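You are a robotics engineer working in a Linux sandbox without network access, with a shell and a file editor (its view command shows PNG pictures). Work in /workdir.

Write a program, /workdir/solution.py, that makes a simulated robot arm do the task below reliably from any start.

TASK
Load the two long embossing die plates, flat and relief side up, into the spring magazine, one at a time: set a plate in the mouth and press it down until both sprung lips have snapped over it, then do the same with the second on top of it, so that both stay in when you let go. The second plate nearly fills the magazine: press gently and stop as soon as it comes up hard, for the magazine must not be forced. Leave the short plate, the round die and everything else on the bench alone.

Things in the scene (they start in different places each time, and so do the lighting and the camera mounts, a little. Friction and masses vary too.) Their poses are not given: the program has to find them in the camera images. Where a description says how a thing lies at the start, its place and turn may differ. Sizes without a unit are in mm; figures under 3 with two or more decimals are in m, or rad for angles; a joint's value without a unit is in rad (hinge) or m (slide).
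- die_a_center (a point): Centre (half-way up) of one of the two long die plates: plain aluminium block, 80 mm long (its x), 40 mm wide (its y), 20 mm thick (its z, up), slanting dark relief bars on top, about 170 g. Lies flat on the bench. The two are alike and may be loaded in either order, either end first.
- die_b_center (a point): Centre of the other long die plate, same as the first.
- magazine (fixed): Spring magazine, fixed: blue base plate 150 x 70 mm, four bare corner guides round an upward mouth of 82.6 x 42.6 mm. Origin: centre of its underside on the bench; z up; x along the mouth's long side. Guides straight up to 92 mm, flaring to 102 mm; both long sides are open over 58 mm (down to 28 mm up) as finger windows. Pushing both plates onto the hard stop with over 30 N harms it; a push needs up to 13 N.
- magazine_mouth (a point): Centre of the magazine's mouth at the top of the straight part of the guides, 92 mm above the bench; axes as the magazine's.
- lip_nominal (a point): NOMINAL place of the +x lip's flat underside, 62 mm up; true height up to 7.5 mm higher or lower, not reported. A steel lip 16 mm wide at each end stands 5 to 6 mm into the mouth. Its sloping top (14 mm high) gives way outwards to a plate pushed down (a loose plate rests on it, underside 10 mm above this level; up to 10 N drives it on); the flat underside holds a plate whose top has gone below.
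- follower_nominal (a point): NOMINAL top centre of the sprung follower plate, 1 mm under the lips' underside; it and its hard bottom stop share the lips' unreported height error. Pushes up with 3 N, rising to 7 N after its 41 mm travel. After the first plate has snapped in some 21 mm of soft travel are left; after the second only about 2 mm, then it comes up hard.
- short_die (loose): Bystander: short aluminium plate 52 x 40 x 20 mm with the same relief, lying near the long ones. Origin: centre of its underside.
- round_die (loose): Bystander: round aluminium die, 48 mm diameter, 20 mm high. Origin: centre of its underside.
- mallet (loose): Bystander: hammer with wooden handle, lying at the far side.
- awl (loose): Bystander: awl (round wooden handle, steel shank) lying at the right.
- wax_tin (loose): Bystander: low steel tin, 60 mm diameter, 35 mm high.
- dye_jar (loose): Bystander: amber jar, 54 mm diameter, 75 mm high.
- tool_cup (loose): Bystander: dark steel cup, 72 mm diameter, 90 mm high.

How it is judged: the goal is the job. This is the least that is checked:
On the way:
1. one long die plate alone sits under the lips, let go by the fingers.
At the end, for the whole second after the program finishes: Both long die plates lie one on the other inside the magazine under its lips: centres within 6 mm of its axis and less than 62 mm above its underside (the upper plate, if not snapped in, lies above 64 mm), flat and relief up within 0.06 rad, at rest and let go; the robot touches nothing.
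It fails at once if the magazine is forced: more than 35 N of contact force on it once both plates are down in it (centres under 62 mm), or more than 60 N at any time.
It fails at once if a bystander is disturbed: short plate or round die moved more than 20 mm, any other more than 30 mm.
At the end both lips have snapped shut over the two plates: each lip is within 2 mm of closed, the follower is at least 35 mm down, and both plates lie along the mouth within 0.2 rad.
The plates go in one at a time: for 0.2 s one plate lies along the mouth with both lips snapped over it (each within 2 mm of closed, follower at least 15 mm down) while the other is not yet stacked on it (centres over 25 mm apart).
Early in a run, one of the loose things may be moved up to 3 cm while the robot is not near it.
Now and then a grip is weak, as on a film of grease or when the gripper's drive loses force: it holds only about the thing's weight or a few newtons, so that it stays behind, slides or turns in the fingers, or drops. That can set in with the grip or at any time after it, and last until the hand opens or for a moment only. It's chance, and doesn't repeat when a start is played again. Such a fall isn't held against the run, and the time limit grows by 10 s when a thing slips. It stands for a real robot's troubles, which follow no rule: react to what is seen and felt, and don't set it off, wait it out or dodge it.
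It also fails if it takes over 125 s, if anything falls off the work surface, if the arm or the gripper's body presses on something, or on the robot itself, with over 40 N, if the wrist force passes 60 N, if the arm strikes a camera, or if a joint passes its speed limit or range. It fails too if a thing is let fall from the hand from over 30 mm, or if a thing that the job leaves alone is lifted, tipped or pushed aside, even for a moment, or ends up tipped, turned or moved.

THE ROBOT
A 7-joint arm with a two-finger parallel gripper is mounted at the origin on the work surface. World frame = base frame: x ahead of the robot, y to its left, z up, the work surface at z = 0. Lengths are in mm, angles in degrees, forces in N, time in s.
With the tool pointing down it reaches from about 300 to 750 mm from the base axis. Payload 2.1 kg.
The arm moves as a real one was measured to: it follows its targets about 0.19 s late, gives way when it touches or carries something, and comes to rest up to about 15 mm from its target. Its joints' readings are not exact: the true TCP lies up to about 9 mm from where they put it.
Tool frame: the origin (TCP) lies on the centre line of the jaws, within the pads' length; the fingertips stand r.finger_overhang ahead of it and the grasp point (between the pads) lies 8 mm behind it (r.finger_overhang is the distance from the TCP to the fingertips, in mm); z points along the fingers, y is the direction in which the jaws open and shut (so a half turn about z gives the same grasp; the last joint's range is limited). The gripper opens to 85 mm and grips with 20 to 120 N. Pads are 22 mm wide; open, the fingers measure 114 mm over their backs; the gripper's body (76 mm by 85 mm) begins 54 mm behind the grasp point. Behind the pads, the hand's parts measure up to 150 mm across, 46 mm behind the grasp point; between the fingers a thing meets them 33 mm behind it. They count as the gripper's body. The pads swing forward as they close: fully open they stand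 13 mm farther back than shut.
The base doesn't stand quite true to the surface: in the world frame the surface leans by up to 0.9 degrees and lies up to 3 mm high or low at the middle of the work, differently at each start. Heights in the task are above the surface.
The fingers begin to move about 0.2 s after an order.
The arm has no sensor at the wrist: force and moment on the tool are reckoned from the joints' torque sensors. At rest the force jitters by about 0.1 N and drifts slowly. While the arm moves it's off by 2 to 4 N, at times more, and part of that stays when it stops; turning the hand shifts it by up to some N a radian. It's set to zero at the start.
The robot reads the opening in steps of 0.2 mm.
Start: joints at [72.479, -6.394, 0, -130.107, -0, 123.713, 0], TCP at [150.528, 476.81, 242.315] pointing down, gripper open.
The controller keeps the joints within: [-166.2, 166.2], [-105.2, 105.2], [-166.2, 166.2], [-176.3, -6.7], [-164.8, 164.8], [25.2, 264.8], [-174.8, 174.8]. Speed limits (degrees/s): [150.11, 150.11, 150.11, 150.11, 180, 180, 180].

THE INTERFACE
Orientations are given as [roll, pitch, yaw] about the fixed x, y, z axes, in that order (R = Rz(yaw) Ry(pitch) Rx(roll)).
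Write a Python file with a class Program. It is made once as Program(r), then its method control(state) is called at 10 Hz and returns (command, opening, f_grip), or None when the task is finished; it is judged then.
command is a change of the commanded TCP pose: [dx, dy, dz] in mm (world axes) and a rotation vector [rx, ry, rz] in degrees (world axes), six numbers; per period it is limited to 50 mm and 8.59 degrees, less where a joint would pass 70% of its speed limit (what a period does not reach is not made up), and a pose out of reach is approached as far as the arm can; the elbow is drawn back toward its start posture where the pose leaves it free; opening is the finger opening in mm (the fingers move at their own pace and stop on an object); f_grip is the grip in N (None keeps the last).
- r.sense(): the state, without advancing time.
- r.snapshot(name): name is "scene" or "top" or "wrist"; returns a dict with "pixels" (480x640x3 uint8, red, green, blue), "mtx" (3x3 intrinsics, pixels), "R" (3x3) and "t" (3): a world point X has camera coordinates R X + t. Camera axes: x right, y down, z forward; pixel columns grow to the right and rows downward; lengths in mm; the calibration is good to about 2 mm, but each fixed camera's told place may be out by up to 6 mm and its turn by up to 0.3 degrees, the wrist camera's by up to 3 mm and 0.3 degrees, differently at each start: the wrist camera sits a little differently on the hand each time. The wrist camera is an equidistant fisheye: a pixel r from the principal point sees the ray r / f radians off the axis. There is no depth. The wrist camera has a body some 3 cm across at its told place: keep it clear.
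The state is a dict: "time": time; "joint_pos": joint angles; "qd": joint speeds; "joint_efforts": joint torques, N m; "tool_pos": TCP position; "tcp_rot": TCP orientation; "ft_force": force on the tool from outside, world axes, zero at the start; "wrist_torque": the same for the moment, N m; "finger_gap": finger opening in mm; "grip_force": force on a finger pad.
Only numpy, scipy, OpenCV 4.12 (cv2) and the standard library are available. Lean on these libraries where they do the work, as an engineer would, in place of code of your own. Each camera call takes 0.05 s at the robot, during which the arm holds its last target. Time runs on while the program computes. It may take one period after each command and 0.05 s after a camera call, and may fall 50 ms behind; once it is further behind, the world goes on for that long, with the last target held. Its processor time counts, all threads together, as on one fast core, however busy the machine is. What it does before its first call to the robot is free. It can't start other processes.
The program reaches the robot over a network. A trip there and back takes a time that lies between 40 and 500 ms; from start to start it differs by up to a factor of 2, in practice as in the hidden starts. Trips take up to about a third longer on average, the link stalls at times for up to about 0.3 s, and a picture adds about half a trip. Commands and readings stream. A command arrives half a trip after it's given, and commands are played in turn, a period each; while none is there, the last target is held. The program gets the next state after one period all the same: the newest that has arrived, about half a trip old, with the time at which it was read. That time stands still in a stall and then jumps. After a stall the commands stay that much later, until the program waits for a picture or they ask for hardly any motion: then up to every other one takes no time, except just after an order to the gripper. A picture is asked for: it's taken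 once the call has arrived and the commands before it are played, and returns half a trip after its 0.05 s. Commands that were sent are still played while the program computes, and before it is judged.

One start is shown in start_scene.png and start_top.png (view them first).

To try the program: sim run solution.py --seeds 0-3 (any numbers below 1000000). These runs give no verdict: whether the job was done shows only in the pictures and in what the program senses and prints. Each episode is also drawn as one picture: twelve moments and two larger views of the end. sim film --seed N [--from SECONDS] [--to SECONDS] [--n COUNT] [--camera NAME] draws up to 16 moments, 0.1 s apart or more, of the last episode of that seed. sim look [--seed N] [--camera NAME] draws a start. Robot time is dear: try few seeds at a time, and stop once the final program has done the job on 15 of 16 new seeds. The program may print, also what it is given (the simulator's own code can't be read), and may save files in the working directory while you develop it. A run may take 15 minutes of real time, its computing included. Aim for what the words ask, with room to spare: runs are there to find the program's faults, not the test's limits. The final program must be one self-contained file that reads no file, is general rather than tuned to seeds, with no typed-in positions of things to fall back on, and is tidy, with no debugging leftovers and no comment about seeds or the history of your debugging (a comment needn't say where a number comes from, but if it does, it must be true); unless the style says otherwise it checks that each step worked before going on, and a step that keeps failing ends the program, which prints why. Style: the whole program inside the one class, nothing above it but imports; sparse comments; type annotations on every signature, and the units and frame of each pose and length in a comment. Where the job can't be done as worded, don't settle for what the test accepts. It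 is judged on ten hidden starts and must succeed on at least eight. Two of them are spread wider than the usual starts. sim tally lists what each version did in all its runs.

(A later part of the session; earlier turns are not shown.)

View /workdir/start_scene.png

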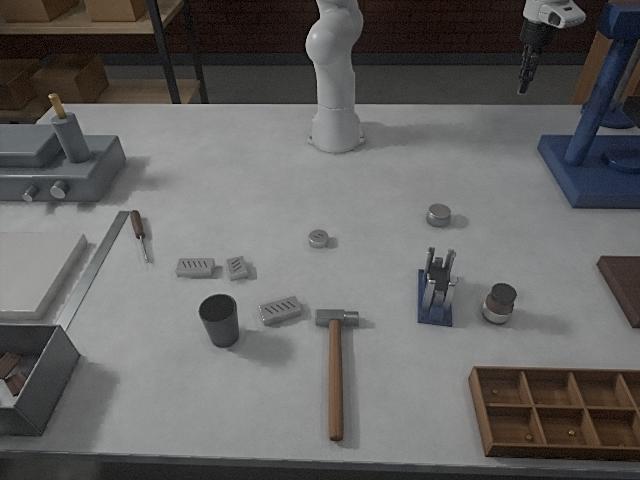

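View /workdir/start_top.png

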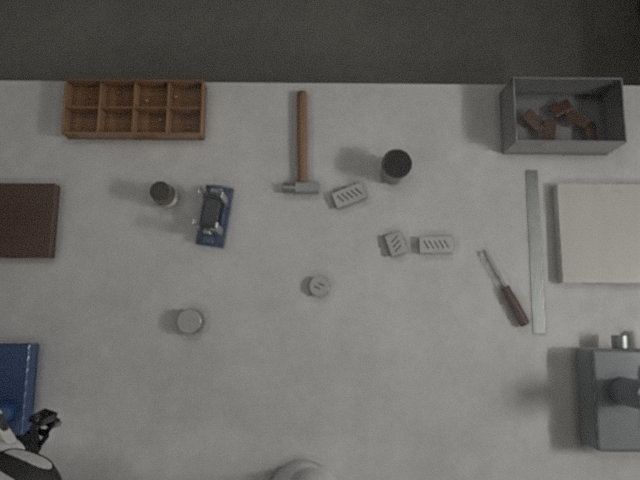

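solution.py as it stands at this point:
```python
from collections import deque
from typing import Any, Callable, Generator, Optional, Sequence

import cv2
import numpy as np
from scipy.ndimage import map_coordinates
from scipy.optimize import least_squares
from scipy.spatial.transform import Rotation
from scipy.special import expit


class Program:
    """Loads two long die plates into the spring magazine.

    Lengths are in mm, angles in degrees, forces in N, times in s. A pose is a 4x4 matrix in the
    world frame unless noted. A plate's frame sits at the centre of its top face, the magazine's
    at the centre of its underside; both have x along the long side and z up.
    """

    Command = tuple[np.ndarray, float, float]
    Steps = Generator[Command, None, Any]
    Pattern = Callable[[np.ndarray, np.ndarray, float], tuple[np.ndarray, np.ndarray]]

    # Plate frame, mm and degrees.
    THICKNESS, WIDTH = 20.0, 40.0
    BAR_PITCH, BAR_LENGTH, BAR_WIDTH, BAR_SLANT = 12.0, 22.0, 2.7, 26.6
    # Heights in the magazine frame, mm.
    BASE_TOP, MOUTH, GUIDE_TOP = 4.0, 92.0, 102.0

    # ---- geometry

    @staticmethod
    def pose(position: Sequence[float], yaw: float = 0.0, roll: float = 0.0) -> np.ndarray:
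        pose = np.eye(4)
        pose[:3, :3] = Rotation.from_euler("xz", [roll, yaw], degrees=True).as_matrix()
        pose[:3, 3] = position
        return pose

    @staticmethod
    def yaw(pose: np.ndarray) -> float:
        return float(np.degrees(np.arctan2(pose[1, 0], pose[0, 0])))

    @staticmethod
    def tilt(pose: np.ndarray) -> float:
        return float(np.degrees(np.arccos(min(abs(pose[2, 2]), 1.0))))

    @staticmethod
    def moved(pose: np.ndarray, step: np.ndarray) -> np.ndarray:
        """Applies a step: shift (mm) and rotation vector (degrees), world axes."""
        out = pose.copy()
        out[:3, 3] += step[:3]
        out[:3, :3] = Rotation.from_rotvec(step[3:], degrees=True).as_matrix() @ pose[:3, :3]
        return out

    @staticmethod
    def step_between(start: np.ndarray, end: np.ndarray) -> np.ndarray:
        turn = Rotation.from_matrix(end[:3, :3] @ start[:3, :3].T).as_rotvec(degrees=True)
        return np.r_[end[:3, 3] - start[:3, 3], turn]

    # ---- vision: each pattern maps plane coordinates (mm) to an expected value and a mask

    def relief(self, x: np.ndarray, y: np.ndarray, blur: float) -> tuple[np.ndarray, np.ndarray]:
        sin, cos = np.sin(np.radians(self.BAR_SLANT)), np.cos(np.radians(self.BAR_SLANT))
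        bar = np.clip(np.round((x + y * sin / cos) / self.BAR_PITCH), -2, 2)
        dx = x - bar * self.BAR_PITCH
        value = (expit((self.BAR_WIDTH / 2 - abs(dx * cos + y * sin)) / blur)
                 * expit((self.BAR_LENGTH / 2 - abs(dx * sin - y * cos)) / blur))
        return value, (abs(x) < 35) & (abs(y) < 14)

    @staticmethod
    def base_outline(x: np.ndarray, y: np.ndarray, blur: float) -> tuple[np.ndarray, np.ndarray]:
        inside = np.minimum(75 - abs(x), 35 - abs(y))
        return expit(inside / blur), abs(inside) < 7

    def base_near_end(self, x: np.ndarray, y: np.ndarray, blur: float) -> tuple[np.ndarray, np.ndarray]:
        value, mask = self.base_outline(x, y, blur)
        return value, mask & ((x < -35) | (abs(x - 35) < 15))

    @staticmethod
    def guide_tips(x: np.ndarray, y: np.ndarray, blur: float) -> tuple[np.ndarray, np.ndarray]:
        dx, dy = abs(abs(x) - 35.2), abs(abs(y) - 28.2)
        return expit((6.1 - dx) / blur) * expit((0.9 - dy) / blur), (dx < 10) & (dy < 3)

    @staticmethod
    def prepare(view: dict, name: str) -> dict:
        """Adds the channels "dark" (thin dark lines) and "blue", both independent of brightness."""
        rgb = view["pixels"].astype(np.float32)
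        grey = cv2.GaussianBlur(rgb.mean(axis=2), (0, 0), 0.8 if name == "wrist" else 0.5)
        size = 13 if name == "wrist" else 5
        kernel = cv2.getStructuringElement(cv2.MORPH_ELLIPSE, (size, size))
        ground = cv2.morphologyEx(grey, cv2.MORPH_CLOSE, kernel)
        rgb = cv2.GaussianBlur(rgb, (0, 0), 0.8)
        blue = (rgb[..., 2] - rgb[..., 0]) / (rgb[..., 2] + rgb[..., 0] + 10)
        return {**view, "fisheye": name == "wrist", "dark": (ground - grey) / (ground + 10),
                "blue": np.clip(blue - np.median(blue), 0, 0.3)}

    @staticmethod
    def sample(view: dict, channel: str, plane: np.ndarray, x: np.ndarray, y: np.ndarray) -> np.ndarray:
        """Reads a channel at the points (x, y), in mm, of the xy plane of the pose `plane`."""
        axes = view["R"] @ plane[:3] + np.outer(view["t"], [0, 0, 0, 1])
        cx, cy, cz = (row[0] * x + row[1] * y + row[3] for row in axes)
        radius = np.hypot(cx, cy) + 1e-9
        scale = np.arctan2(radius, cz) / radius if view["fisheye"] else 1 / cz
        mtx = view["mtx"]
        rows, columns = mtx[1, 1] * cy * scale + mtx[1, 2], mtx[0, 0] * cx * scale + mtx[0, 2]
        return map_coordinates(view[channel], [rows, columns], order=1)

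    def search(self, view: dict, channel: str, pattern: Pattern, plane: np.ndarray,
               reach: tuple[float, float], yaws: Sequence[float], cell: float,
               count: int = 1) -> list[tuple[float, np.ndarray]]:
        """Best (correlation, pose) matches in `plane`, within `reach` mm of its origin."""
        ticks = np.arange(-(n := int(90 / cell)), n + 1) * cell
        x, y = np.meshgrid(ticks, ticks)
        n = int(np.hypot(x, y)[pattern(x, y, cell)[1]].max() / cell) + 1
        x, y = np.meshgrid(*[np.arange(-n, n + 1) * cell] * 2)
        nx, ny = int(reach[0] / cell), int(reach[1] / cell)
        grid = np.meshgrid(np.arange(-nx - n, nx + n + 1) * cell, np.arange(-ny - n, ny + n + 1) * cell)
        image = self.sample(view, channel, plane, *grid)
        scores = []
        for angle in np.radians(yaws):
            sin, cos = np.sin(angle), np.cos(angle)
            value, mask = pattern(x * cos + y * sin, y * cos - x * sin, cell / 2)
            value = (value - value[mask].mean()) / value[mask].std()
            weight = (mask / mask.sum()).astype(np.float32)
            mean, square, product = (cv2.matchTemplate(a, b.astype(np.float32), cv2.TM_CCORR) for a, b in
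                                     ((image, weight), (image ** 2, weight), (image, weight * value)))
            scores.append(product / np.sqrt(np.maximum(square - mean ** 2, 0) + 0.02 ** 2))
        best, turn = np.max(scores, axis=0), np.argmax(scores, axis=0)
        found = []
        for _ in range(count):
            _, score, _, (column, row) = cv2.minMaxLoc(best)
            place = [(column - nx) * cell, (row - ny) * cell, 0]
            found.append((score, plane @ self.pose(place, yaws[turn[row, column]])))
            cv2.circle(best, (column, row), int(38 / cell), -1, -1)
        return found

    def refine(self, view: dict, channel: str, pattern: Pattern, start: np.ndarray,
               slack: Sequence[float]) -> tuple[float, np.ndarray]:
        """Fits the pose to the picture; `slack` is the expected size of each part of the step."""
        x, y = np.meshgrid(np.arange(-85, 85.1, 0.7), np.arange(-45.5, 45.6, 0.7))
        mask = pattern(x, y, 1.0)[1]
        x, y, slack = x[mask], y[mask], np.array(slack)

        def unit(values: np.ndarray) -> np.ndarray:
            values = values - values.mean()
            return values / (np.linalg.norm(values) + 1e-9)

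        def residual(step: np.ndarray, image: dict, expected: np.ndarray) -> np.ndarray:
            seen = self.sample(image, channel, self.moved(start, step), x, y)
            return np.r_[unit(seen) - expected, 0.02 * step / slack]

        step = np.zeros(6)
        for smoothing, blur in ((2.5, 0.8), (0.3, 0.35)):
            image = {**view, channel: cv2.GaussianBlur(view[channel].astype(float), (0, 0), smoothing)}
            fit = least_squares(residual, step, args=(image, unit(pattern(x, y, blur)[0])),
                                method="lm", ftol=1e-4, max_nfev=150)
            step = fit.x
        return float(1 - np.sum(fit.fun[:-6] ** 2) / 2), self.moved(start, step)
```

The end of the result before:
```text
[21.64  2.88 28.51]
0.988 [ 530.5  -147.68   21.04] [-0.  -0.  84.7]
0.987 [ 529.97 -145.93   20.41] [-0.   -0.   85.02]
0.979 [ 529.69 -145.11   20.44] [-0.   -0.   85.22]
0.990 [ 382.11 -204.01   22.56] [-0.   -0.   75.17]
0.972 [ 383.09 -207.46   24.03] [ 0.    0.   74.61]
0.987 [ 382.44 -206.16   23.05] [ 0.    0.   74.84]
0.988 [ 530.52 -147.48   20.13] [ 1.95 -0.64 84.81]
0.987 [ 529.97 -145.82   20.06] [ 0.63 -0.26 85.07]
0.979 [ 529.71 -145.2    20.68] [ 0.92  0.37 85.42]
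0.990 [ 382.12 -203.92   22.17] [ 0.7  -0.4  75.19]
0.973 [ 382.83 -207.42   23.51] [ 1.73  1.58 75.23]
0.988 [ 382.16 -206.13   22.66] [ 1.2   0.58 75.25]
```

```bash
cd /workdir; python3 - <<'E'
s=open('solution.py').read()
s=s.replace("12.0, 22.0, 2.7, 26.6","12.0, 21.6, 2.9, 28.6")
s=s.replace('''    BASE_TOP, MOUTH, GUIDE_TOP = 4.0, 92.0, 102.0
''','''    BASE_TOP, GUIDE_TOP, LIP_LOW, LIP_HIGH = 4.0, 102.0, 54.5, 69.5
    LOOSE_RISE = 30.0  # mm, top of a plate resting on the lips, over their underside
    # TCP heights over the bench, mm.
    TRAVEL, INSPECT = 142.0, 128.0
    GRASP_DEPTH = 7.0  # mm, TCP under the top of a held plate
    OPEN, GRIP = 58.0, 60.0  # mm, N
    PRESS_LIMIT = 16.5  # N, between what the lips need and what the magazine bears
    LAG = 6  # periods from giving a command to reading its effect
    TRIES = 5

    class Setback(Exception):
        """A step failed in a way that another try may mend."""

    class Failure(Exception):
        """The job cannot go on."""

    def __init__(self, r: Any) -> None:
        cv2.setNumThreads(1)
        self.r = r
        self.state = r.sense()
        self.home = self.tool()
        self.target = self.tool()  # commanded TCP pose
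        self.pending = deque([np.zeros(6)] * self.LAG, maxlen=self.LAG)
        self.fresh = True
        self.opening = self.OPEN
        self.holding = False
        self.magazine = np.eye(4)
        self.lips: Optional[float] = None  # mm, magazine frame; known once a plate is under them
        self.leads: list[np.ndarray] = []  # rough poses of plates still to be loaded
        self.steps = self.run()

    def control(self, state: dict) -> Optional[Command]:
        self.fresh = state["time"] > self.state["time"]
        self.state = state
        return next(self.steps, None)
''')
s=s.replace('''"""Fits the pose to the picture; `slack` is the expected size of each part of the step."""''','''"""Fits the pose to the picture; `slack` is its expected error (mm, degrees; own axes)."""''')
s=s.replace("self.sample(image, channel, self.moved(start, step), x, y)","self.sample(image, channel, start @ self.moved(np.eye(4), step), x, y)")
s=s.replace("/ 2), self.moved(start, step)","/ 2), start @ self.moved(np.eye(4), step)")
s+='''
    def look(self, name: str = "wrist") -> dict:
        view = self.r.snapshot(name)
        self.state = self.r.sense()
        self.pending.extend([np.zeros(6)] * 4)
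        return self.prepare(view, name)

    def find_plate(self, view: dict, planes: Sequence[np.ndarray], reach: float, turn: float,
                   slack: Sequence[float] = (20, 20, 20, 5, 5, 20)) -> Optional[np.ndarray]:
        """Pose of a long plate within `reach` mm and `turn` degrees of one of the guesses."""
        yaws = np.arange(-turn, turn + 1, 6)
        matches = [match for plane in planes
                   for match in self.search(view, "dark", self.relief, plane, (reach, reach), yaws, 1.5)]
        for _, rough in sorted(matches, key=lambda match: -match[0])[:2]:
            score, plate = self.refine(view, "dark", self.relief, rough, slack)
            if score > 0.85:  # the short plate's three bars cannot reach this
                return plate
        return None

    def survey(self, view: dict) -> list[np.ndarray]:
        """Rough poses of plates on the bench, most convincing first."""
        matches = self.search(view, "dark", self.relief, self.pose([520, 0, self.THICKNESS]),
                              (300, 480), np.arange(-90, 90, 6), 2.0, count=4)
        return [plate for score, plate in matches if score > 0.62 and not self.at_magazine(plate, 50)]

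    def at_magazine(self, pose: np.ndarray, radius: float) -> bool:
        return bool(np.linalg.norm((pose - self.magazine)[:2, 3]) < radius)

    def in_magazine(self, plate: np.ndarray) -> np.ndarray:
        return np.linalg.inv(self.magazine) @ plate

    # ---- motion

    def tool(self) -> np.ndarray:
        pose = np.eye(4)
        pose[:3, :3] = Rotation.from_euler("xyz", self.state["tcp_rot"], degrees=True).as_matrix()
        pose[:3, 3] = self.state["tool_pos"]
        return pose

    def hand_over(self, thing: np.ndarray, height: float) -> np.ndarray:
        """Upright TCP pose `height` mm over a thing, along it, with the camera on the base's side."""
        bearing = np.degrees(np.arctan2(thing[1, 3], thing[0, 3]))
        yaw = bearing + (self.yaw(thing) - bearing + 90) % 180 - 90
        return self.pose(thing[:3, 3] + [0, 0, height], yaw, 180)

    def send(self, step: np.ndarray) -> Steps:
        self.target = self.moved(self.target, step)
        self.pending.append(step)
        yield step, self.opening, self.GRIP
        if self.holding and self.state["finger_gap"] < self.WIDTH - 6:
            self.holding = False
            raise self.Setback("the plate slipped out of the fingers")

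    def wait(self, periods: int) -> Steps:
        for _ in range(periods):
            yield from self.send(np.zeros(6))

    def set_fingers(self, opening: float) -> Steps:
        """Orders an opening (mm) and waits until the fingers are there or stopped on something."""
        self.opening = opening
        for _ in range(20):
            before = self.state["finger_gap"]
            yield from self.wait(1)
            gap = self.state["finger_gap"]
            squeezing = self.fresh and abs(gap - before) < 0.3 and self.state["grip_force"] > 1
            if abs(gap - opening) < 2 or (opening < gap and squeezing):
                return

    def glide(self, goal: np.ndarray, speed: float = 220.0, settle: int = LAG) -> Steps:
        """Moves the commanded pose smoothly to `goal` at a mean `speed` in mm/s."""
        whole = self.step_between(self.target, goal)
        seconds = max(np.linalg.norm(whole[:3]) / speed, np.linalg.norm(whole[3:]) / 55) + 0.3
        for share in np.diff(0.5 - 0.5 * np.cos(np.linspace(0, np.pi, int(seconds * 10) + 2))):
            yield from self.send(whole * share)
        yield from self.wait(settle)

    def rise(self, height: float, settle: int = LAG) -> Steps:
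        """Goes straight up until the commanded TCP is `height` mm over the bench."""
        lift = self.magazine[2, 3] + height - self.target[2, 3]
        if lift > 5:
            yield from self.glide(self.moved(self.target, np.array([0, 0, lift, 0, 0, 0])), 130, settle)

    def correction(self, goal: np.ndarray) -> np.ndarray:
        """A step against the arm's friction and droop, allowing for the steps still under way."""
        error = self.step_between(self.tool(), goal) - np.sum(self.pending, axis=0)
        limit = np.array([4, 4, 4, 1, 1, 1.5]) * self.fresh
        return np.clip(error * [0.6, 0.6, 0.6, 0.25, 0.25, 0.4], -limit, limit)

    def align(self, goal: np.ndarray, tolerance: float) -> Steps:
        """Brings the measured TCP to within `tolerance` mm of `goal`, sideways."""
        for period in range(60):
            error = self.step_between(self.tool(), goal)
            allowed = tolerance * (1 + period / 60)
            if np.hypot(*error[:2]) < allowed and abs(error[2]) < 4 and max(abs(error[3:])) < allowed:
                return
            yield from self.send(self.correction(goal))
        raise self.Setback("the arm did not settle on its target")

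    def lower(self, goal: np.ndarray, speed: float, force: float, tare: float,
              steer_above: float = -np.inf) -> Steps:
        """Descends on `goal` at up to `speed` mm/s; True if `force` N over `tare` stopped it first.

        Below the TCP height `steer_above` (mm) the hand is left to follow what it touches.
        """
        for _ in range(150):
            if self.state["ft_force"][2] - tare > force:
                return True
            height = self.state["tool_pos"][2]
            if height < goal[2, 3] + 1.0:
                return False
            step = self.correction(goal) * (height > steer_above)
            left = height + sum(sent[2] for sent in self.pending) - goal[2, 3]
            step[2] = -np.clip(0.5 * left, 0.3, speed / 10) * self.fresh
            yield from self.send(step)
        raise self.Setback("the hand did not get down")

    # ---- the job

    def run(self) -> Steps:
        try:
            yield from self.find_magazine()
            for _ in range(2):
                yield from self.load_plate()
            print("Both plates are under the lips.")
        except (self.Failure, self.Setback) as problem:
            print(f"Giving up: {problem}.")
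        self.holding = False
        yield from self.rise(self.TRAVEL)

    def find_magazine(self) -> Steps:
        for name in ("top", "scene", "top"):
            view = self.look(name)
            score, rough = self.search(view, "blue", self.base_outline, self.pose([520, 0, 0]),
                                       (300, 480), np.arange(-90, 90, 5), 3.0)[0]
            if score > 0.5:
                break
        else:
            raise self.Failure("the magazine is not in sight")
        self.magazine = rough
        self.leads = self.survey(view)
        for _ in range(self.TRIES):
            hand = self.hand_over(self.magazine, self.TRAVEL + 5)
            yield from self.glide(hand, settle=3)
            view = self.look()
            plane = self.pose(self.magazine[:3, 3] + [0, 0, self.BASE_TOP], self.yaw(hand))
            _, base = self.search(view, "blue", self.base_near_end, plane, (40, 40), np.arange(-12, 13, 3), 2.0)[0]
            score, base = self.refine(view, "blue", self.base_near_end, base, (9, 9, 9, 0.01, 0.01, 9))
            if score < 0.75:
                continue
            self.magazine = base @ self.pose([0, 0, -self.BASE_TOP])
            # The guides' tips, where they show well, free the mouth's place of the bench's lean.
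            nominal = self.magazine @ self.pose([0, 0, self.GUIDE_TOP])
            score, tips = self.refine(view, "dark", self.guide_tips, nominal, (3, 3, 3, 0.01, 0.01, 2))
            if score > 0.6 and np.linalg.norm((tips - nominal)[:3, 3]) < 6:
                self.magazine = tips @ self.pose([0, 0, -self.GUIDE_TOP])
            return
        raise self.Failure("the wrist camera cannot make out the magazine")

    def load_plate(self) -> Steps:
        plate = None  # pose of a plate lying loose in or on the magazine
        for _ in range(self.TRIES):
            try:
                if plate is None or not self.seated(plate):
                    yield from self.pick(plate)
                    yield from self.set_in_mouth()
                    plate = yield from self.inspect()
                    if not self.loose(plate):
                        raise self.Setback("the plate is not in the mouth")
                    if not self.seated(plate):
                        raise self.Setback("the plate lies askew on the magazine")
                yield from self.press(plate)
                return
            except self.Setback as setback:
                print(f"{self.state['time']:.1f} s: {setback}; trying again.")
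                plate = yield from self.recover()
        raise self.Failure(f"a plate is still not loaded after {self.TRIES} tries")

    def recover(self) -> Steps:
        """Frees the hand; returns the pose of a plate lying loose on the magazine, if there is one."""
        if self.holding:
            yield from self.put_back()
        lost = self.tool()
        yield from self.set_fingers(self.OPEN)
        yield from self.rise(self.INSPECT)
        if self.at_magazine(lost, 90):
            plate = yield from self.inspect()
            if self.loose(plate):
                return plate
        self.leads.insert(0, self.pose([*lost[:2, 3], self.THICKNESS], self.yaw(lost)))
        return None

    def loose(self, plate: Optional[np.ndarray]) -> bool:
        """Whether a plate seen at the magazine is other than the one already under the lips."""
        return plate is not None and (self.lips is None or self.in_magazine(plate)[2, 3] > self.lips + 1.5)

    def seated(self, plate: np.ndarray) -> bool:
        """Whether a plate lies between the guides, fit to be pressed."""
        local = self.in_magazine(plate)
        return bool(np.hypot(*local[:2, 3]) < 6 and abs(local[1, 0]) < 0.1 and self.tilt(local) < 15
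                    and local[2, 3] < self.LIP_HIGH + self.LOOSE_RISE + 7)

    def approach_plate(self) -> Steps:
        """Follows the leads until the wrist camera sees a long plate on the bench; returns its pose."""
        for camera in ("top", "scene", None):
            while self.leads:
                lead = self.leads.pop(0)
                yield from self.glide(self.hand_over(lead, self.TRAVEL - self.THICKNESS), settle=2)
                view = self.look()
                for reach in (50, 130):
                    plate = self.find_plate(view, [lead], reach, 90)
                    if plate is not None and not self.at_magazine(plate, 50):
                        self.leads = [other for other in self.leads
                                      if np.linalg.norm((other - plate)[:2, 3]) > 40]
                        return plate
            if camera:
                yield from self.glide(self.home, settle=2)
                self.leads = self.survey(self.look(camera))
        raise self.Failure("no long plate is in sight with its relief up")

    def pick(self, plate: Optional[np.ndarray]) -> Steps:
        """Grasps and lifts the given plate, or else the next one found on the bench."""
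        if plate is None:
            plate = yield from self.approach_plate()
        above = self.hand_over(plate, 32)
        if np.linalg.norm((above - self.target)[:2, 3]) > 25 or self.step_between(self.target, above)[5] ** 2 > 15 ** 2:
            yield from self.glide(self.pose([*above[:2, 3], max(self.target[2, 3], above[2, 3])],
                                            self.yaw(above), 180), settle=0)
        yield from self.glide(above, 130, settle=2)
        plate = self.find_plate(self.look(), [plate], 20, 12)
        if plate is None:
            raise self.Setback("the plate is not where it was seen")
        yield from self.align(self.hand_over(plate, 28), 2.0)
        tare = self.state["ft_force"][2]
        grasp = self.hand_over(plate, -self.GRASP_DEPTH)
        yield from self.lower(grasp, 30, 7, tare)
        if self.state["tool_pos"][2] > grasp[2, 3] + 5:
            raise self.Setback("the fingers met something on the way down")
        self.origin = self.tool()
        yield from self.set_fingers(0)
        if abs(self.state["finger_gap"] - self.WIDTH) > 3:
            raise self.Setback("the fingers did not close on the plate's sides")
        self.holding = True
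        yield from self.rise(self.TRAVEL, settle=2)
        self.held_plate()

    def held_plate(self) -> np.ndarray:
        """Pose of the held plate in the tool frame, as seen now."""
        view = self.look()
        nominal = self.tool() @ self.pose([0, 0, -self.GRASP_DEPTH], 0, 180)
        for pitches in ([0], [-15, 15]):
            planes = [nominal @ self.moved(np.eye(4), np.array([0, 0, -4, 0, pitch, 0])) for pitch in pitches]
            plate = self.find_plate(view, planes, 15, 0, (20, 20, 20, 0.1, 20, 1))
            if plate is not None:
                shift = np.linalg.inv(nominal) @ plate
                if self.tilt(shift) < 12 and abs(shift[0, 3]) < 9 and shift[2, 3] > -13:
                    return np.linalg.inv(self.tool()) @ plate
        raise self.Setback("the plate has shifted in the fingers")

    def put_back(self) -> Steps:
        """Sets the held plate down where it was picked up."""
        self.holding = False
        yield from self.rise(self.TRAVEL, settle=0)
        yield from self.glide(self.hand_over(self.origin, self.target[2, 3] - self.origin[2, 3]), settle=0)
        yield from self.glide(self.hand_over(self.origin, 45), 130)
        yield from self.lower(self.hand_over(self.origin, 0), 25, 6, self.state["ft_force"][2])

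    def set_in_mouth(self) -> Steps:
        def hand_for(underside: float) -> np.ndarray:
            """TCP pose that centres the held plate with its underside at this height (mm)."""
            return self.magazine @ self.pose([0, 0, underside + self.THICKNESS]) @ np.linalg.inv(held)

        yield from self.glide(self.hand_over(self.magazine, self.TRAVEL), settle=2)
        lips = self.lips or self.LIP_HIGH
        for _ in range(3):
            held = self.held_plate()
            yield from self.align(hand_for(self.GUIDE_TOP + 12), 1.5)
            tare = self.state["ft_force"][2]
            guided = hand_for(self.GUIDE_TOP - 6)[2, 3]
            if not (yield from self.lower(hand_for(lips + 14), 18, 12, tare, guided)):
                yield from self.lower(hand_for((self.lips or self.LIP_LOW) + 5), 12, 3.5, tare, guided)
            if self.state["tool_pos"][2] < hand_for(self.GUIDE_TOP - 14)[2, 3]:
                self.holding = False
                yield from self.set_fingers(self.OPEN)
                return
            print(f"{self.state['time']:.1f} s: the plate caught on the guides; aiming again.")
            yield from self.rise(self.TRAVEL)
        raise self.Setback("the plate does not enter the mouth")

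    def inspect(self) -> Steps:
        """Pose of the uppermost plate at the magazine, or None."""
        yield from self.rise(self.INSPECT + 6, settle=0)
        yield from self.set_fingers(self.OPEN)
        yield from self.glide(self.hand_over(self.magazine, self.INSPECT + 6), settle=1)
        view = self.look()
        planes = [self.magazine @ self.pose([0, 0, height]) for height in range(56, 130, 12)]
        plate = self.find_plate(view, planes, 12, 0)
        return self.find_plate(view, planes, 45, 90) if plate is None else plate

    def press(self, plate: np.ndarray) -> Steps:
        """Pushes a seated plate under the lips with the shut fingertips and checks that it stays."""
        def tips_at(height: float) -> np.ndarray:
            return self.hand_over(self.magazine, height + self.r.finger_overhang)

        start = self.in_magazine(plate)[2, 3]
        self.opening = 0
        yield from self.align(tips_at(max(start + 14, self.GUIDE_TOP)), 2.0)
        yield from self.set_fingers(0)
        tare = self.state["ft_force"][2]
        yield from self.lower(tips_at(start + 2), 30, 5, tare)
        if self.lips is None:
            depth = max(start - self.LOOSE_RISE, self.LIP_LOW) - 9
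            yield from self.lower(tips_at(depth), 16, self.PRESS_LIMIT + 3, tare)
        else:
            yield from self.lower(tips_at(self.lips + 6), 16, self.PRESS_LIMIT + 3, tare)
            yield from self.lower(tips_at(self.lips - 12), 6, self.PRESS_LIMIT, tare)
        deepest = self.state["tool_pos"][2] - tips_at(0)[2, 3]
        plate = yield from self.inspect()
        if plate is None:
            raise self.Setback("the pressed plate cannot be seen")
        top = self.in_magazine(plate)[2, 3]
        snapped = deepest + 4 < top < self.LIP_HIGH + 3 if self.lips is None else not self.loose(plate)
        if not snapped or self.tilt(self.in_magazine(plate)) > 4:
            raise self.Setback("the lips have not snapped over the plate")
        self.lips = top
'''
open('solution.py','w').write(s)
E
cat > devtail.py <<'E'


import pickle as _pk, time as _tm, os as _os
_Base = Program
def _f(T):
    return 'None' if T is None else str(np.round(np.r_[T[:3,3],Rotation.from_matrix(T[:3,:3]).as_euler('xyz',degrees=True)],1).tolist())
class Program(_Base):
    def __init__(s,r):
        s.log=[];s.views=[];s.tag='';super().__init__(r)
    def control(s,st):
        c=super().control(st)
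        s.log.append((dict(st),s.target.copy(),s.tag))
        if c is None:
            n='/workdir/d/run_%d_%d.pkl'%(s.magazine[0,3],s.magazine[1,3]);print(n)
            _pk.dump((s.log,s.views,s.magazine),open(n,'wb'))
        return c
    def look(s,name='wrist'):
        v=super().look(name);s.views.append((name,{k:v[k] for k in('pixels','mtx','R','t')},dict(s.state)));return v
    def refine(s,v,ch,pat,start,slack):
        r=super().refine(v,ch,pat,start,slack)
        T=r[1];w='world'
        if s.holding: T=np.linalg.inv(s.tool()@s.pose([0,0,0],0,180))@T;w='hand'
        elif pat.__name__=='relief' and s.at_magazine(T,50): T=s.in_magazine(T);w='mag'
        print(f"{s.state['time']:.1f} v{len(s.views)-1} {pat.__name__} {r[0]:.2f} {w} {_f(T)}");return r
    def align(s,g,tol):
        t=s.state['time'];s.tag='align';yield from super().align(g,tol);s.tag=''
        print(f"{t:.1f}   align {s.state['time']-t:.1f}s",np.round(s.step_between(g,s.tool()),1).tolist())
    def lower(s,g,v,f,tare,*a):
        t=s.state['time'];s.tag='lower%g'%f;n=len(s.log);r=yield from super().lower(g,v,f,tare,*a);s.tag=''
        L=s.log[n:]+[(s.state,)]
        print(f"{t:.1f}   lower({f}) {s.state['time']-t:.1f}s {r}",np.round(s.step_between(g,s.tool()),1).tolist(),'maxlat %.1f maxF %.1f'%(max(np.hypot(*(l[0]['tool_pos']-g[:3,3])[:2]) for l in L),max(l[0]['ft_force'][2]-tare for l in L)));return r
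E
cat solution.py devtail.py > dev.py; sim run dev.py --seeds 1
```

```text
seed 1: ran (87.79 s, 0.78 s of it while the program computed)
  peaks (forces smoothed over 0.04 s; joint_speed as a share of its limit): {'wrist_N': 20.42, 'joint_speed': 0.33}
  printed:
    4.3 v1 base_near_end 0.96 world [485.5, 76.4, 2.1, 0.0, 0.0, 31.2]
    4.3 v1 guide_tips 0.72 world [485.8, 77.5, 102.9, 0.0, 0.0, 31.1]
    7.7 v2 relief 0.99 world [524.4, -151.0, 21.9, 0.8, 1.0, 84.9]
    9.5 v3 relief 0.99 world [524.0, -149.8, 20.2, 1.1, 2.2, 84.7]
    9.5   align 0.8s [-2.0, 0.6, 2.8, -0.3, 0.6, -0.0]
    10.3   lower(7) 2.4s False [0.6, 0.2, 0.9, 0.3, -0.1, 0.1] maxlat 2.1 maxF 1.7
    14.6 s: the plate slipped out of the fingers; trying again.
    16.7 v4 relief 0.99 world [536.5, -153.5, 21.0, -1.1, -1.2, -93.0]
    18.5 v5 relief 0.99 world [536.5, -152.3, 19.8, -1.4, -2.1, -93.2]
    18.5   align 0.8s [-2.1, 0.7, 3.5, 0.1, 0.4, -0.3]
    19.3   lower(7) 2.5s False [0.4, -0.3, 0.9, -0.1, 0.0, 0.0] maxlat 2.2 maxF 1.9
    24.8 v6 relief 0.98 hand [-0.9, -2.1, 7.1, -0.0, -1.8, -0.2]
    28.1 v7 relief 0.99 hand [-1.7, -2.3, 8.3, -0.0, -0.9, -0.5]
    28.1   align 1.4s [-1.6, -0.6, 2.6, 0.2, 0.0, -0.1]
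    29.5   lower(12) 2.6s False [-0.5, 0.6, 0.7, 0.0, 0.1, 0.4] maxlat 1.7 maxF 1.5
    32.1   lower(3.5) 2.1s True [-1.1, 0.2, 9.1, -0.1, 0.1, 0.4] maxlat 1.2 maxF 4.0
    36.9 v8 relief 0.99 mag [-0.7, -0.7, 88.8, -0.6, -2.5, 0.2]
    36.9   align 2.4s [-2.7, -0.3, 0.5, -0.1, 0.3, -0.2]
    39.3   lower(5) 1.1s False [0.4, 0.4, 0.3, 0.0, 0.1, 0.0] maxlat 2.4 maxF 0.7
    40.4   lower(19.5) 3.5s False [1.6, 1.2, 0.7, 0.2, -0.3, -0.0] maxlat 2.6 maxF 5.7
    47.0 v9 relief 0.96 mag [-0.7, -0.9, 61.0, -0.2, 2.5, 1.1]
    50.8 v10 relief 0.99 world [375.9, -207.0, 24.0, 0.6, 0.9, 75.1]
    53.0 v11 relief 0.98 world [375.3, -206.0, 22.2, 1.0, 1.9, 75.0]
    53.0   align 0.8s [-0.5, 0.6, 3.6, -0.1, 0.4, -0.1]
    53.9   lower(7) 2.4s False [0.2, 0.0, 0.7, 0.0, -0.0, -0.0] maxlat 2.3 maxF 0.4
    59.2 v12 relief 0.97 hand [-0.8, -2.2, 8.2, -0.0, -1.2, -0.0]
    62.8 v13 relief 0.98 hand [-1.7, -3.0, 8.8, -0.0, -0.7, -0.4]
    62.8   align 0.9s [-1.6, -0.1, 1.2, 0.4, -0.3, -0.2]
    63.7   lower(12) 3.2s False [-0.5, -0.4, 0.9, -0.1, 1.1, 0.4] maxlat 4.2 maxF 1.5
    66.9   lower(3.5) 1.7s True [-0.5, -0.5, 2.9, -0.2, 1.0, 0.4] maxlat 0.7 maxF 3.7
    71.3 v14 relief 0.99 mag [-1.3, -0.8, 89.9, -0.4, 0.1, 0.2]
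    71.3   align 1.8s [-1.9, -0.8, 3.9, -0.1, 0.1, -0.3]
    73.2   lower(5) 1.2s False [-0.5, 0.3, 0.3, 0.0, 0.0, -0.0] maxlat 1.9 maxF 0.1
    74.4   lower(19.5) 2.3s False [0.4, 0.9, 0.5, 0.1, -0.2, 0.0] maxlat 1.4 maxF 5.7
    76.8   lower(16.5) 5.1s True [0.3, 0.8, 6.9, 0.1, -0.1, -0.0] maxlat 1.0 maxF 16.7
    85.1 v15 relief 0.96 mag [-1.1, -1.0, 60.9, 0.2, 2.3, 1.0]
    Both plates are under the lips.
    /workdir/d/run_485_77.pkl
seed 1 drawn, picture: /workdir/pics/film_2_1.png
1 run
```

View /workdir/pics/film_2_1.png

```bash
cd /workdir; cat > show.py <<'E'
import pickle,sys,numpy as np,cv2
np.set_printoptions(precision=1,suppress=True,linewidth=200)
log,V,M=pickle.load(open(sys.argv[1],'rb'))
idx=eval(sys.argv[2])
if idx:
    I=[V[i][1]['pixels'][...,::-1] for i in idx]
    if len(sys.argv)>4: I=[cv2.resize(i[190:430,170:490],None,fx=2,fy=2,interpolation=cv2.INTER_CUBIC) for i in I]
    while len(I)%3:I.append(I[0]*0)
    cv2.imwrite('m.png',np.vstack([np.hstack(I[i:i+3]) for i in range(0,len(I),3)]))
for a,b in eval(sys.argv[3]):
    for st,T,tag in log[::2]:
        if a<st['time']<b: print(f"{st['time']:.1f} {tag}",st['tool_pos']-M[:3,3],T[:3,3]-st['tool_pos'],st['ft_force'],f"{st['finger_gap']:.1f} {st['grip_force']:.0f}")
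    print()
E
python3 show.py d/run_485_77.pkl [1,3,7,8,9,15] "[(12.5,15),(31.5,35),(40,46),(74,84)]" z
```

View /workdir/m.png

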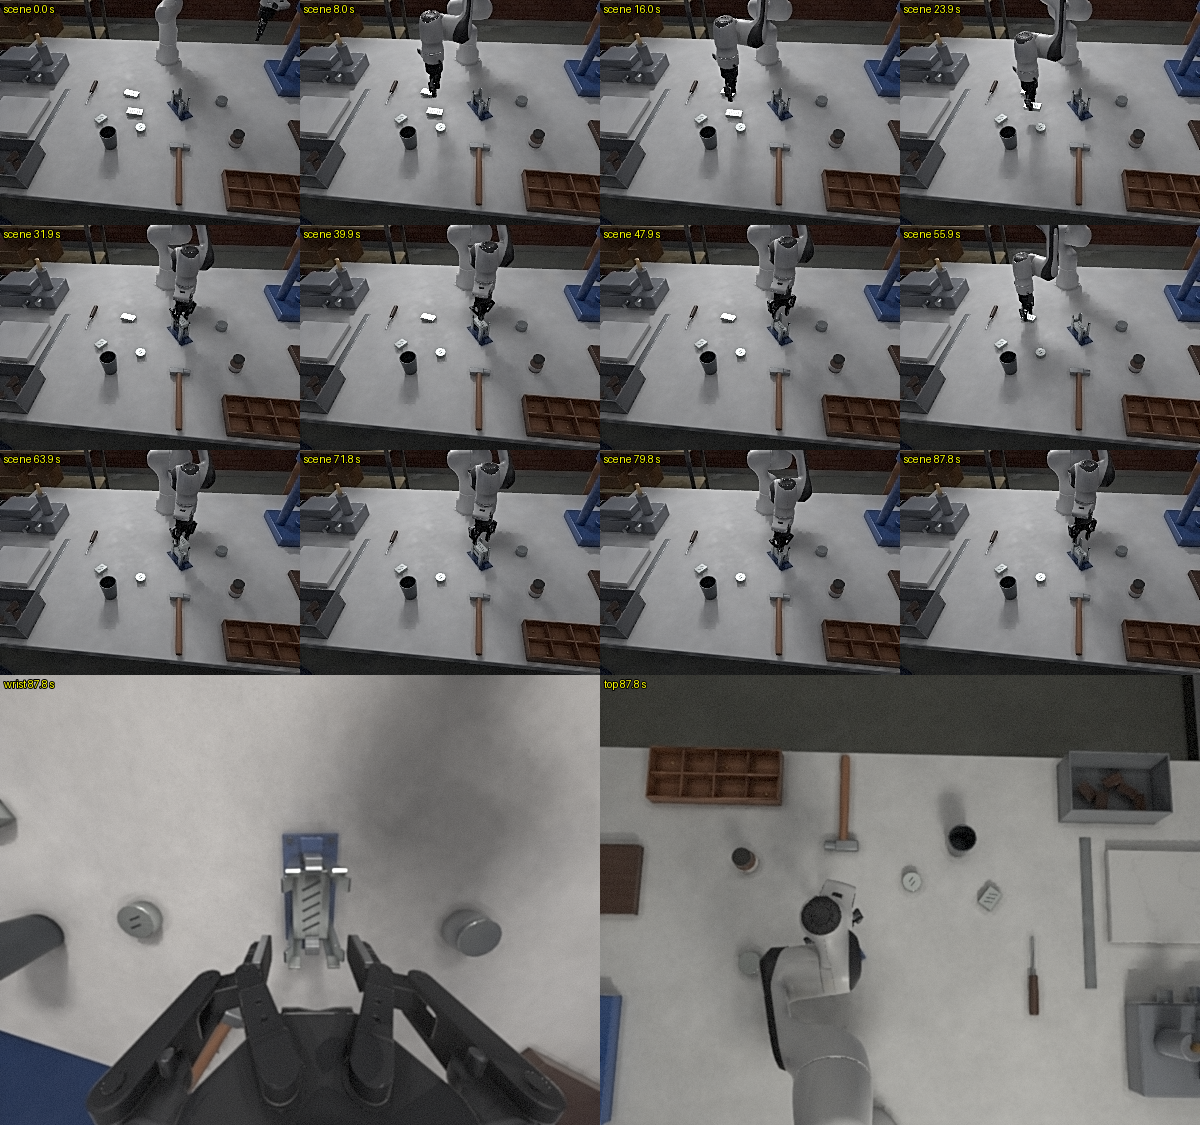

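```text
12.7  [  38.8 -227.2   13.1] [ 6.6 -3.6 -2.9] [-4.2  5.2  2. ] 58.0 0
12.8  [  38.7 -227.5   12.4] [ 6.7 -3.2 -2.2] [-4.   5.3  1.5] 58.0 0
13.1  [  38.5 -227.7   11.8] [ 6.9 -3.  -1.6] [-3.8  4.9  1.5] 58.0 0
13.3  [  38.5 -227.7   11.4] [ 7.  -3.1 -1.1] [-3.9  5.   1.2] 52.2 0
13.4  [  39.8 -228.    12. ] [ 5.6 -2.7 -0.2] [-3.8  5.2 -0.6] 38.5 63
13.7  [  39.9 -228.    11.8] [ 5.5 -2.7 12.8] [-3.2  5.4  1.7] 39.5 17
13.9  [  39.9 -228.    11.7] [ 5.5 -2.8 35.8] [-3.4  5.8  1.7] 39.7 14
14.1  [  40.  -228.    11.7] [ 5.5 -2.7 64.4] [-3.9  5.9  1.1] 39.7 14
14.2  [  41.6 -228.8   13.2] [ 3.8 -2.  91.5] [-4.   5.3 -1.2] 39.7 13
14.4  [  46.2 -230.2   27.3] [ -0.8  -0.6 100.3] [-4.8  5.4 -2.6] 39.1 11
14.7  [  50.  -230.7   59.2] [-4.5 -0.1 68.4] [-4.1  4.7 -1.2] 6.4 0
14.9  [  50.6 -230.4   92. ] [-5.1 -0.4 35.7] [-4.2  5.2 -0.8] 0.0 0

31.7 lower12 [ -0.4   3.3 100.6] [ 4.6 -1.5 -2.7] [-2.7  0.6 -1.9] 38.5 65
31.9 lower12 [-0.3  3.3 97.2] [ 4.6 -1.6  0.1] [-2.7  1.  -1.9] 38.5 65
32.1 lower3.5 [-0.3  3.3 95.9] [ 4.6 -1.6 -0.1] [-2.4  0.9 -1.6] 38.5 65
32.3 lower3.5 [-0.3  3.3 95.7] [ 4.6 -1.6 -2.3] [-2.7  0.8 -1.2] 38.5 65
32.5 lower3.5 [-0.3  3.3 95.2] [ 4.6 -1.6 -4.2] [-3.1  1.  -1. ] 38.5 65
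32.7 lower3.5 [-0.4  3.3 94.3] [ 4.6 -1.6 -5.7] [-3.2  0.6 -0.6] 38.5 65
32.9 lower3.5 [-0.4  3.3 92. ] [ 4.7 -1.6 -5.8] [-2.5  0.4 -0.9] 38.5 65
33.1 lower3.5 [-0.4  3.4 89.2] [ 4.7 -1.6 -5.5] [-3.   0.2 -1.4] 38.5 65
33.3 lower3.5 [-0.4  3.4 86.8] [ 4.7 -1.6 -5.4] [-2.5  0.3 -0.7] 38.5 65
33.5 lower3.5 [-0.5  3.4 84.5] [ 4.7 -1.6 -5.5] [-3.2  0.7 -1.4] 38.5 65
33.7 lower3.5 [-0.3  3.3 82.1] [ 4.5 -1.6 -5.5] [-2.7 -0.1 -0.9] 38.5 65
33.9 lower3.5 [-1.1  2.8 80.6] [ 5.3 -1.  -6.3] [-3.8  0.5  1. ] 38.5 66
34.1 lower3.5 [-1.   2.9 80.5] [ 5.3 -1.1 -8.5] [-3.9  0.3  1.7] 38.5 66
34.3  [-0.8  3.1 79.9] [ 5.1 -1.3 -7.9] [-4.  -0.   2.7] 38.5 66
34.5  [-0.3  3.4 78.9] [ 4.6 -1.6 -6.9] [-4.6 -0.1  4.6] 38.5 66
34.7  [-0.4  3.4 78.5] [ 4.6 -1.6 -6.5] [-4.9  0.   5.1] 38.5 66
34.9  [ 0.8  2.9 76.2] [ 3.4 -1.1 -1.8] [-1.4  0.1  1. ] 57.5 0

40.1 lower5 [  0.3   0.4 107.3] [ 5.6  3.  -6.3] [-2.1  0.3  0.8] 0.0 0
40.3 lower5 [  0.4   0.4 103.1] [ 5.4  2.7 -2.7] [-2.5  0.1  0.2] 0.0 0
40.5 lower19.5 [  0.5   0.4 101.8] [ 5.2  2.6 -4.6] [-2.5  0.6  0.7] 0.0 0
40.7 lower19.5 [  0.6   0.5 101.8] [ 4.9  2.5 -7.8] [-2.4  0.5  0.8] 0.0 0
40.9 lower19.5 [  0.7   0.5 101.5] [  4.4   2.3 -10.7] [-1.8  0.6  1. ] 0.0 0
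41.1 lower19.5 [  1.2   0.6 100. ] [  3.5   2.  -12.3] [-1.4  0.3  1. ] 0.0 0
41.3 lower19.5 [ 1.6  0.7 97.7] [  2.7   1.7 -13.3] [-2.7  0.9  3.8] 0.0 1
41.5 lower19.5 [ 1.8  0.8 97. ] [  2.    1.3 -15.8] [-3.2  1.2  4.3] 0.0 1
41.7 lower19.5 [ 1.9  1.  95.3] [  1.3   0.8 -17.3] [-3.9  0.2  5.6] 0.0 2
41.9 lower19.5 [ 1.9  1.  93.3] [  0.8   0.6 -18.5] [-3.6  0.2  6.1] 0.0 2
42.1 lower19.5 [ 1.9  1.  91.1] [  0.4   0.4 -19.5] [-2.1 -0.4  5.1] -0.0 2
42.3 lower19.5 [ 2.2  1.1 85.5] [ -0.7  -0.1 -17.1] [-1.8  0.1  3.1] 0.0 1
42.5 lower19.5 [ 2.1  1.1 80.6] [ -1.1  -0.5 -15.3] [-1.9  0.3  2.4] 0.0 1
42.7 lower19.5 [ 2.   1.1 78.2] [ -1.4  -0.7 -16.2] [-2.5 -0.2  2.6] 0.0 1
42.9 lower19.5 [ 1.9  1.1 75.9] [ -1.9  -1.  -17.1] [-2.7 -0.2  3.1] 0.0 2
43.1 lower19.5 [ 1.9  1.1 73.3] [ -2.3  -1.4 -17.5] [-2.7 -0.   4.2] 0.0 2
43.3 lower19.5 [ 1.8  1.2 70.5] [ -2.7  -1.7 -16.1] [-2.1  0.4  3.9] 0.0 2
43.5 lower19.5 [ 1.7  1.2 67.9] [ -2.9  -1.9 -14.2] [-0.   0.3  3.1] 0.0 1
43.7 lower19.5 [ 1.6  1.2 63.7] [ -3.3  -2.3 -10.6] [-0.6 -0.2  2.7] 0.0 1
43.9  [ 1.6  1.2 61.4] [-3.5 -2.5 -6.7] [-0.5 -0.4  4.1] 0.0 2
44.1  [ 1.6  1.2 60.9] [-3.5 -2.5  8.6] [-0.6 -0.3  4.4] 0.0 2
44.3  [ 1.6  1.2 60.7] [-3.5 -2.4 32.7] [-0.4  0.1  3.9] 0.0 2
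44.5  [ 1.5  1.1 60.5] [-3.5 -2.4 56.8] [-0.9  0.3  3.9] 0.0 2
44.7  [ 2.1  1.2 61.7] [-4.1 -2.5 70.3] [-4.   0.8  1.7] -0.0 1
44.9  [ 2.5  1.2 71.8] [-4.4 -2.5 62.2] [-1.7 -0.4 -0.7] -0.0 0
45.1  [ 2.9  0.  96. ] [-4.9 -1.3 38. ] [-2.  -0.4 -0.9] 0.0 0
45.3  [  2.6  -0.3 119.9] [-4.5 -1.  14.1] [-0.6  0.4 -0.1] 0.0 0
45.5  [  1.9  -0.5 129.4] [-3.8 -0.8  4.6] [-1.9 -0.1 -0.9] 0.0 0
45.7  [  1.5  -0.5 129.5] [-3.4 -0.8  4.5] [-1.9 -0.6 -0.9] 28.4 0
45.9  [  1.4  -0.5 129.5] [-3.1 -0.6  4.5] [-1.8 -0.6 -0.8] 57.3 0

74.2 lower5 [ -0.7   0.1 107.2] [ 2.3  2.7 -6.5] [-1.4  0.3  0.6] 0.0 0
74.3 lower5 [ -0.5   0.2 104. ] [ 2.1  2.6 -3.9] [-1.9  0.5  0.7] 0.0 0
74.5 lower19.5 [ -0.5   0.3 102.6] [ 2.2  2.6 -5.7] [-1.8 -0.1  0.4] 0.0 0
74.8 lower19.5 [ -0.4   0.3 102.3] [ 2.1  2.4 -8.6] [-2.1 -0.3  0.7] 0.0 0
74.9 lower19.5 [ -0.2   0.3 101.9] [  2.1   2.3 -11.4] [-2.  -0.4  1.2] 0.0 0
75.2 lower19.5 [  0.1   0.4 100.5] [  1.6   2.2 -13.2] [-2.   0.2  0.4] 0.0 0
75.3 lower19.5 [ 0.5  0.5 97.8] [  0.9   1.9 -13.7] [-2.   0.6  3.5] 0.0 1
75.5 lower19.5 [ 0.6  0.6 97.6] [  0.7   1.6 -16.7] [-2.2  0.5  4.4] 0.0 2
75.8 lower19.5 [ 1.   0.8 96.3] [ -0.1   1.  -18.6] [-2.7  0.8  5.3] 0.0 2
76.0 lower19.5 [ 0.9  0.8 94.2] [ -0.2   0.9 -19.7] [-2.1 -0.2  6.3] 0.0 3
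76.2 lower19.5 [ 0.9  0.9 92.2] [ -0.4   0.6 -20.9] [-3.7  0.2  6.8] 0.0 3
76.3 lower19.5 [ 0.6  0.9 87.9] [ -0.2   0.3 -18.3] [-1.  -0.9  1.4] 0.0 0
76.5 lower19.5 [ 0.5  0.9 81.4] [ -0.2  -0.  -12.4] [-0.7 -0.9  3.7] 0.0 1
76.8 lower16.5 [ 0.4  0.9 78.4] [ -0.3  -0.2 -10.3] [-0.6 -0.7  3.6] 0.0 1
77.0 lower16.5 [ 0.4  0.9 76.5] [-0.4 -0.5 -9.6] [-1.1 -0.6  4.3] 0.0 1
77.2 lower16.5 [ 0.4  0.9 75.5] [-0.4 -0.7 -9.8] [-1.7 -0.5  4.2] 0.0 2
77.3 lower16.5 [ 0.4  0.9 75.2] [ -0.5  -1.  -10.7] [-1.5 -0.1  4.4] 0.0 2
77.5 lower16.5 [ 0.4  0.9 74.4] [ -0.6  -1.2 -11.1] [-1.9 -0.3  4.8] 0.0 2
77.7 lower16.5 [ 0.3  0.9 73.4] [ -0.7  -1.4 -11.3] [-2.  -1.3  3.9] 0.0 2
77.9 lower16.5 [ 0.3  0.9 72.3] [ -0.7  -1.7 -11.4] [-1.8 -0.4  3.1] 0.0 2
78.1 lower16.5 [ 0.3  0.9 71.3] [ -0.7  -1.9 -11.6] [-2.1 -0.7  3.5] 0.0 2
78.3 lower16.5 [ 0.3  0.9 70.2] [ -0.8  -2.1 -11.7] [-1.9 -0.5  3.8] 0.0 2
78.5 lower16.5 [ 0.3  0.9 69.3] [ -0.9  -2.4 -12. ] [-2.2 -0.4  4.7] 0.0 2
78.7 lower16.5 [ 0.1  0.8 67.3] [ -0.6  -2.4 -11.2] [-1.1  0.4  3.5] -0.0 2
79.0 lower16.5 [ 0.2  0.8 67.2] [ -0.9  -2.6 -12.3] [-3.2  0.5  7.6] -0.0 4
79.2 lower16.5 [ 0.2  0.8 67.2] [ -1.   -2.8 -13.5] [-3.   0.6  7.3] -0.0 4
79.3 lower16.5 [ 0.2  0.8 67.2] [ -1.   -3.1 -14.7] [-2.9  0.6  7.4] -0.0 4
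79.5 lower16.5 [ 0.2  0.8 67.2] [ -1.   -3.3 -15.9] [-2.9  0.6  7.4] -0.0 4
79.7 lower16.5 [ 0.2  0.8 67.1] [ -1.1  -3.5 -17. ] [-3.   0.6  8.1] -0.0 4
80.0 lower16.5 [ 0.2  0.8 67.1] [ -1.2  -3.7 -18.2] [-3.3  0.6  9. ] -0.0 4
80.2 lower16.5 [ 0.2  0.8 67.1] [ -1.1  -3.9 -19.4] [-3.6  0.7  9.8] -0.0 5
80.3 lower16.5 [ 0.2  0.8 67.1] [ -1.2  -4.1 -20.6] [-3.7  0.7 10.6] -0.0 5
80.5 lower16.5 [ 0.2  0.8 67. ] [ -1.3  -4.3 -21.7] [-4.2  0.9 11.6] -0.0 6
80.7 lower16.5 [ 0.2  0.8 67. ] [ -1.4  -4.5 -22.9] [-4.6  0.7 12.5] -0.0 6
81.0 lower16.5 [ 0.3  0.8 67. ] [ -1.5  -4.7 -24.1] [-4.9  1.1 13.6] -0.0 7
81.2 lower16.5 [ 0.3  0.8 67. ] [ -1.5  -4.9 -25.3] [-5.2  0.9 14.6] -0.0 7
81.3 lower16.5 [ 0.3  0.8 66.9] [ -1.6  -5.1 -26.4] [-5.5  0.8 15.7] -0.0 8
81.5 lower16.5 [ 0.3  0.8 66.9] [ -1.7  -5.3 -27.6] [-5.9  0.8 16.6] -0.0 8
81.7 lower16.5 [ 0.3  0.8 66.9] [ -1.7  -5.5 -28.8] [-6.1  1.  17.3] -0.0 8
82.0  [ 0.3  0.8 66.9] [ -1.7  -5.5 -21.2] [-6.5  1.1 18.3] -0.0 9
82.2  [ 0.3  0.8 66.9] [-1.7 -5.5 -0.7] [-6.8  1.  19.2] -0.0 9
82.3  [ 0.3  0.8 66.8] [-1.7 -5.5 26. ] [-7.1  1.1 19.9] -0.0 10
82.5  [ 0.3  0.8 66.8] [-1.7 -5.5 50.6] [-6.9  1.1 19.5] -0.0 10
82.7  [ 0.5  0.8 67.2] [-2.  -5.5 64.8] [-4.7  1.8  7.1] -0.0 3
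83.0  [ 0.7  0.6 71.3] [-2.1 -5.3 62.7] [-1.1 -0.1 -1.6] 0.0 0
83.2  [ 2.4 -1.6 92.2] [-3.8 -3.2 41.8] [-1.6 -0.1 -0.8] 0.0 0
83.3  [  3.2  -1.7 117.5] [-4.7 -3.  16.5] [-1.7 -0.6 -0.1] 0.0 0
83.5  [  2.4  -1.9 129. ] [-3.9 -2.8  5. ] [-1.9  0.4 -0.9] 0.0 0
83.8  [  2.   -2.  129.8] [-3.4 -2.8  4.2] [-2.   0.2 -0.8] 24.6 0
84.0  [  1.9  -2.  129.8] [-3.4 -2.7  4.2] [-2.1  0.2 -1.1] 54.4 0
```

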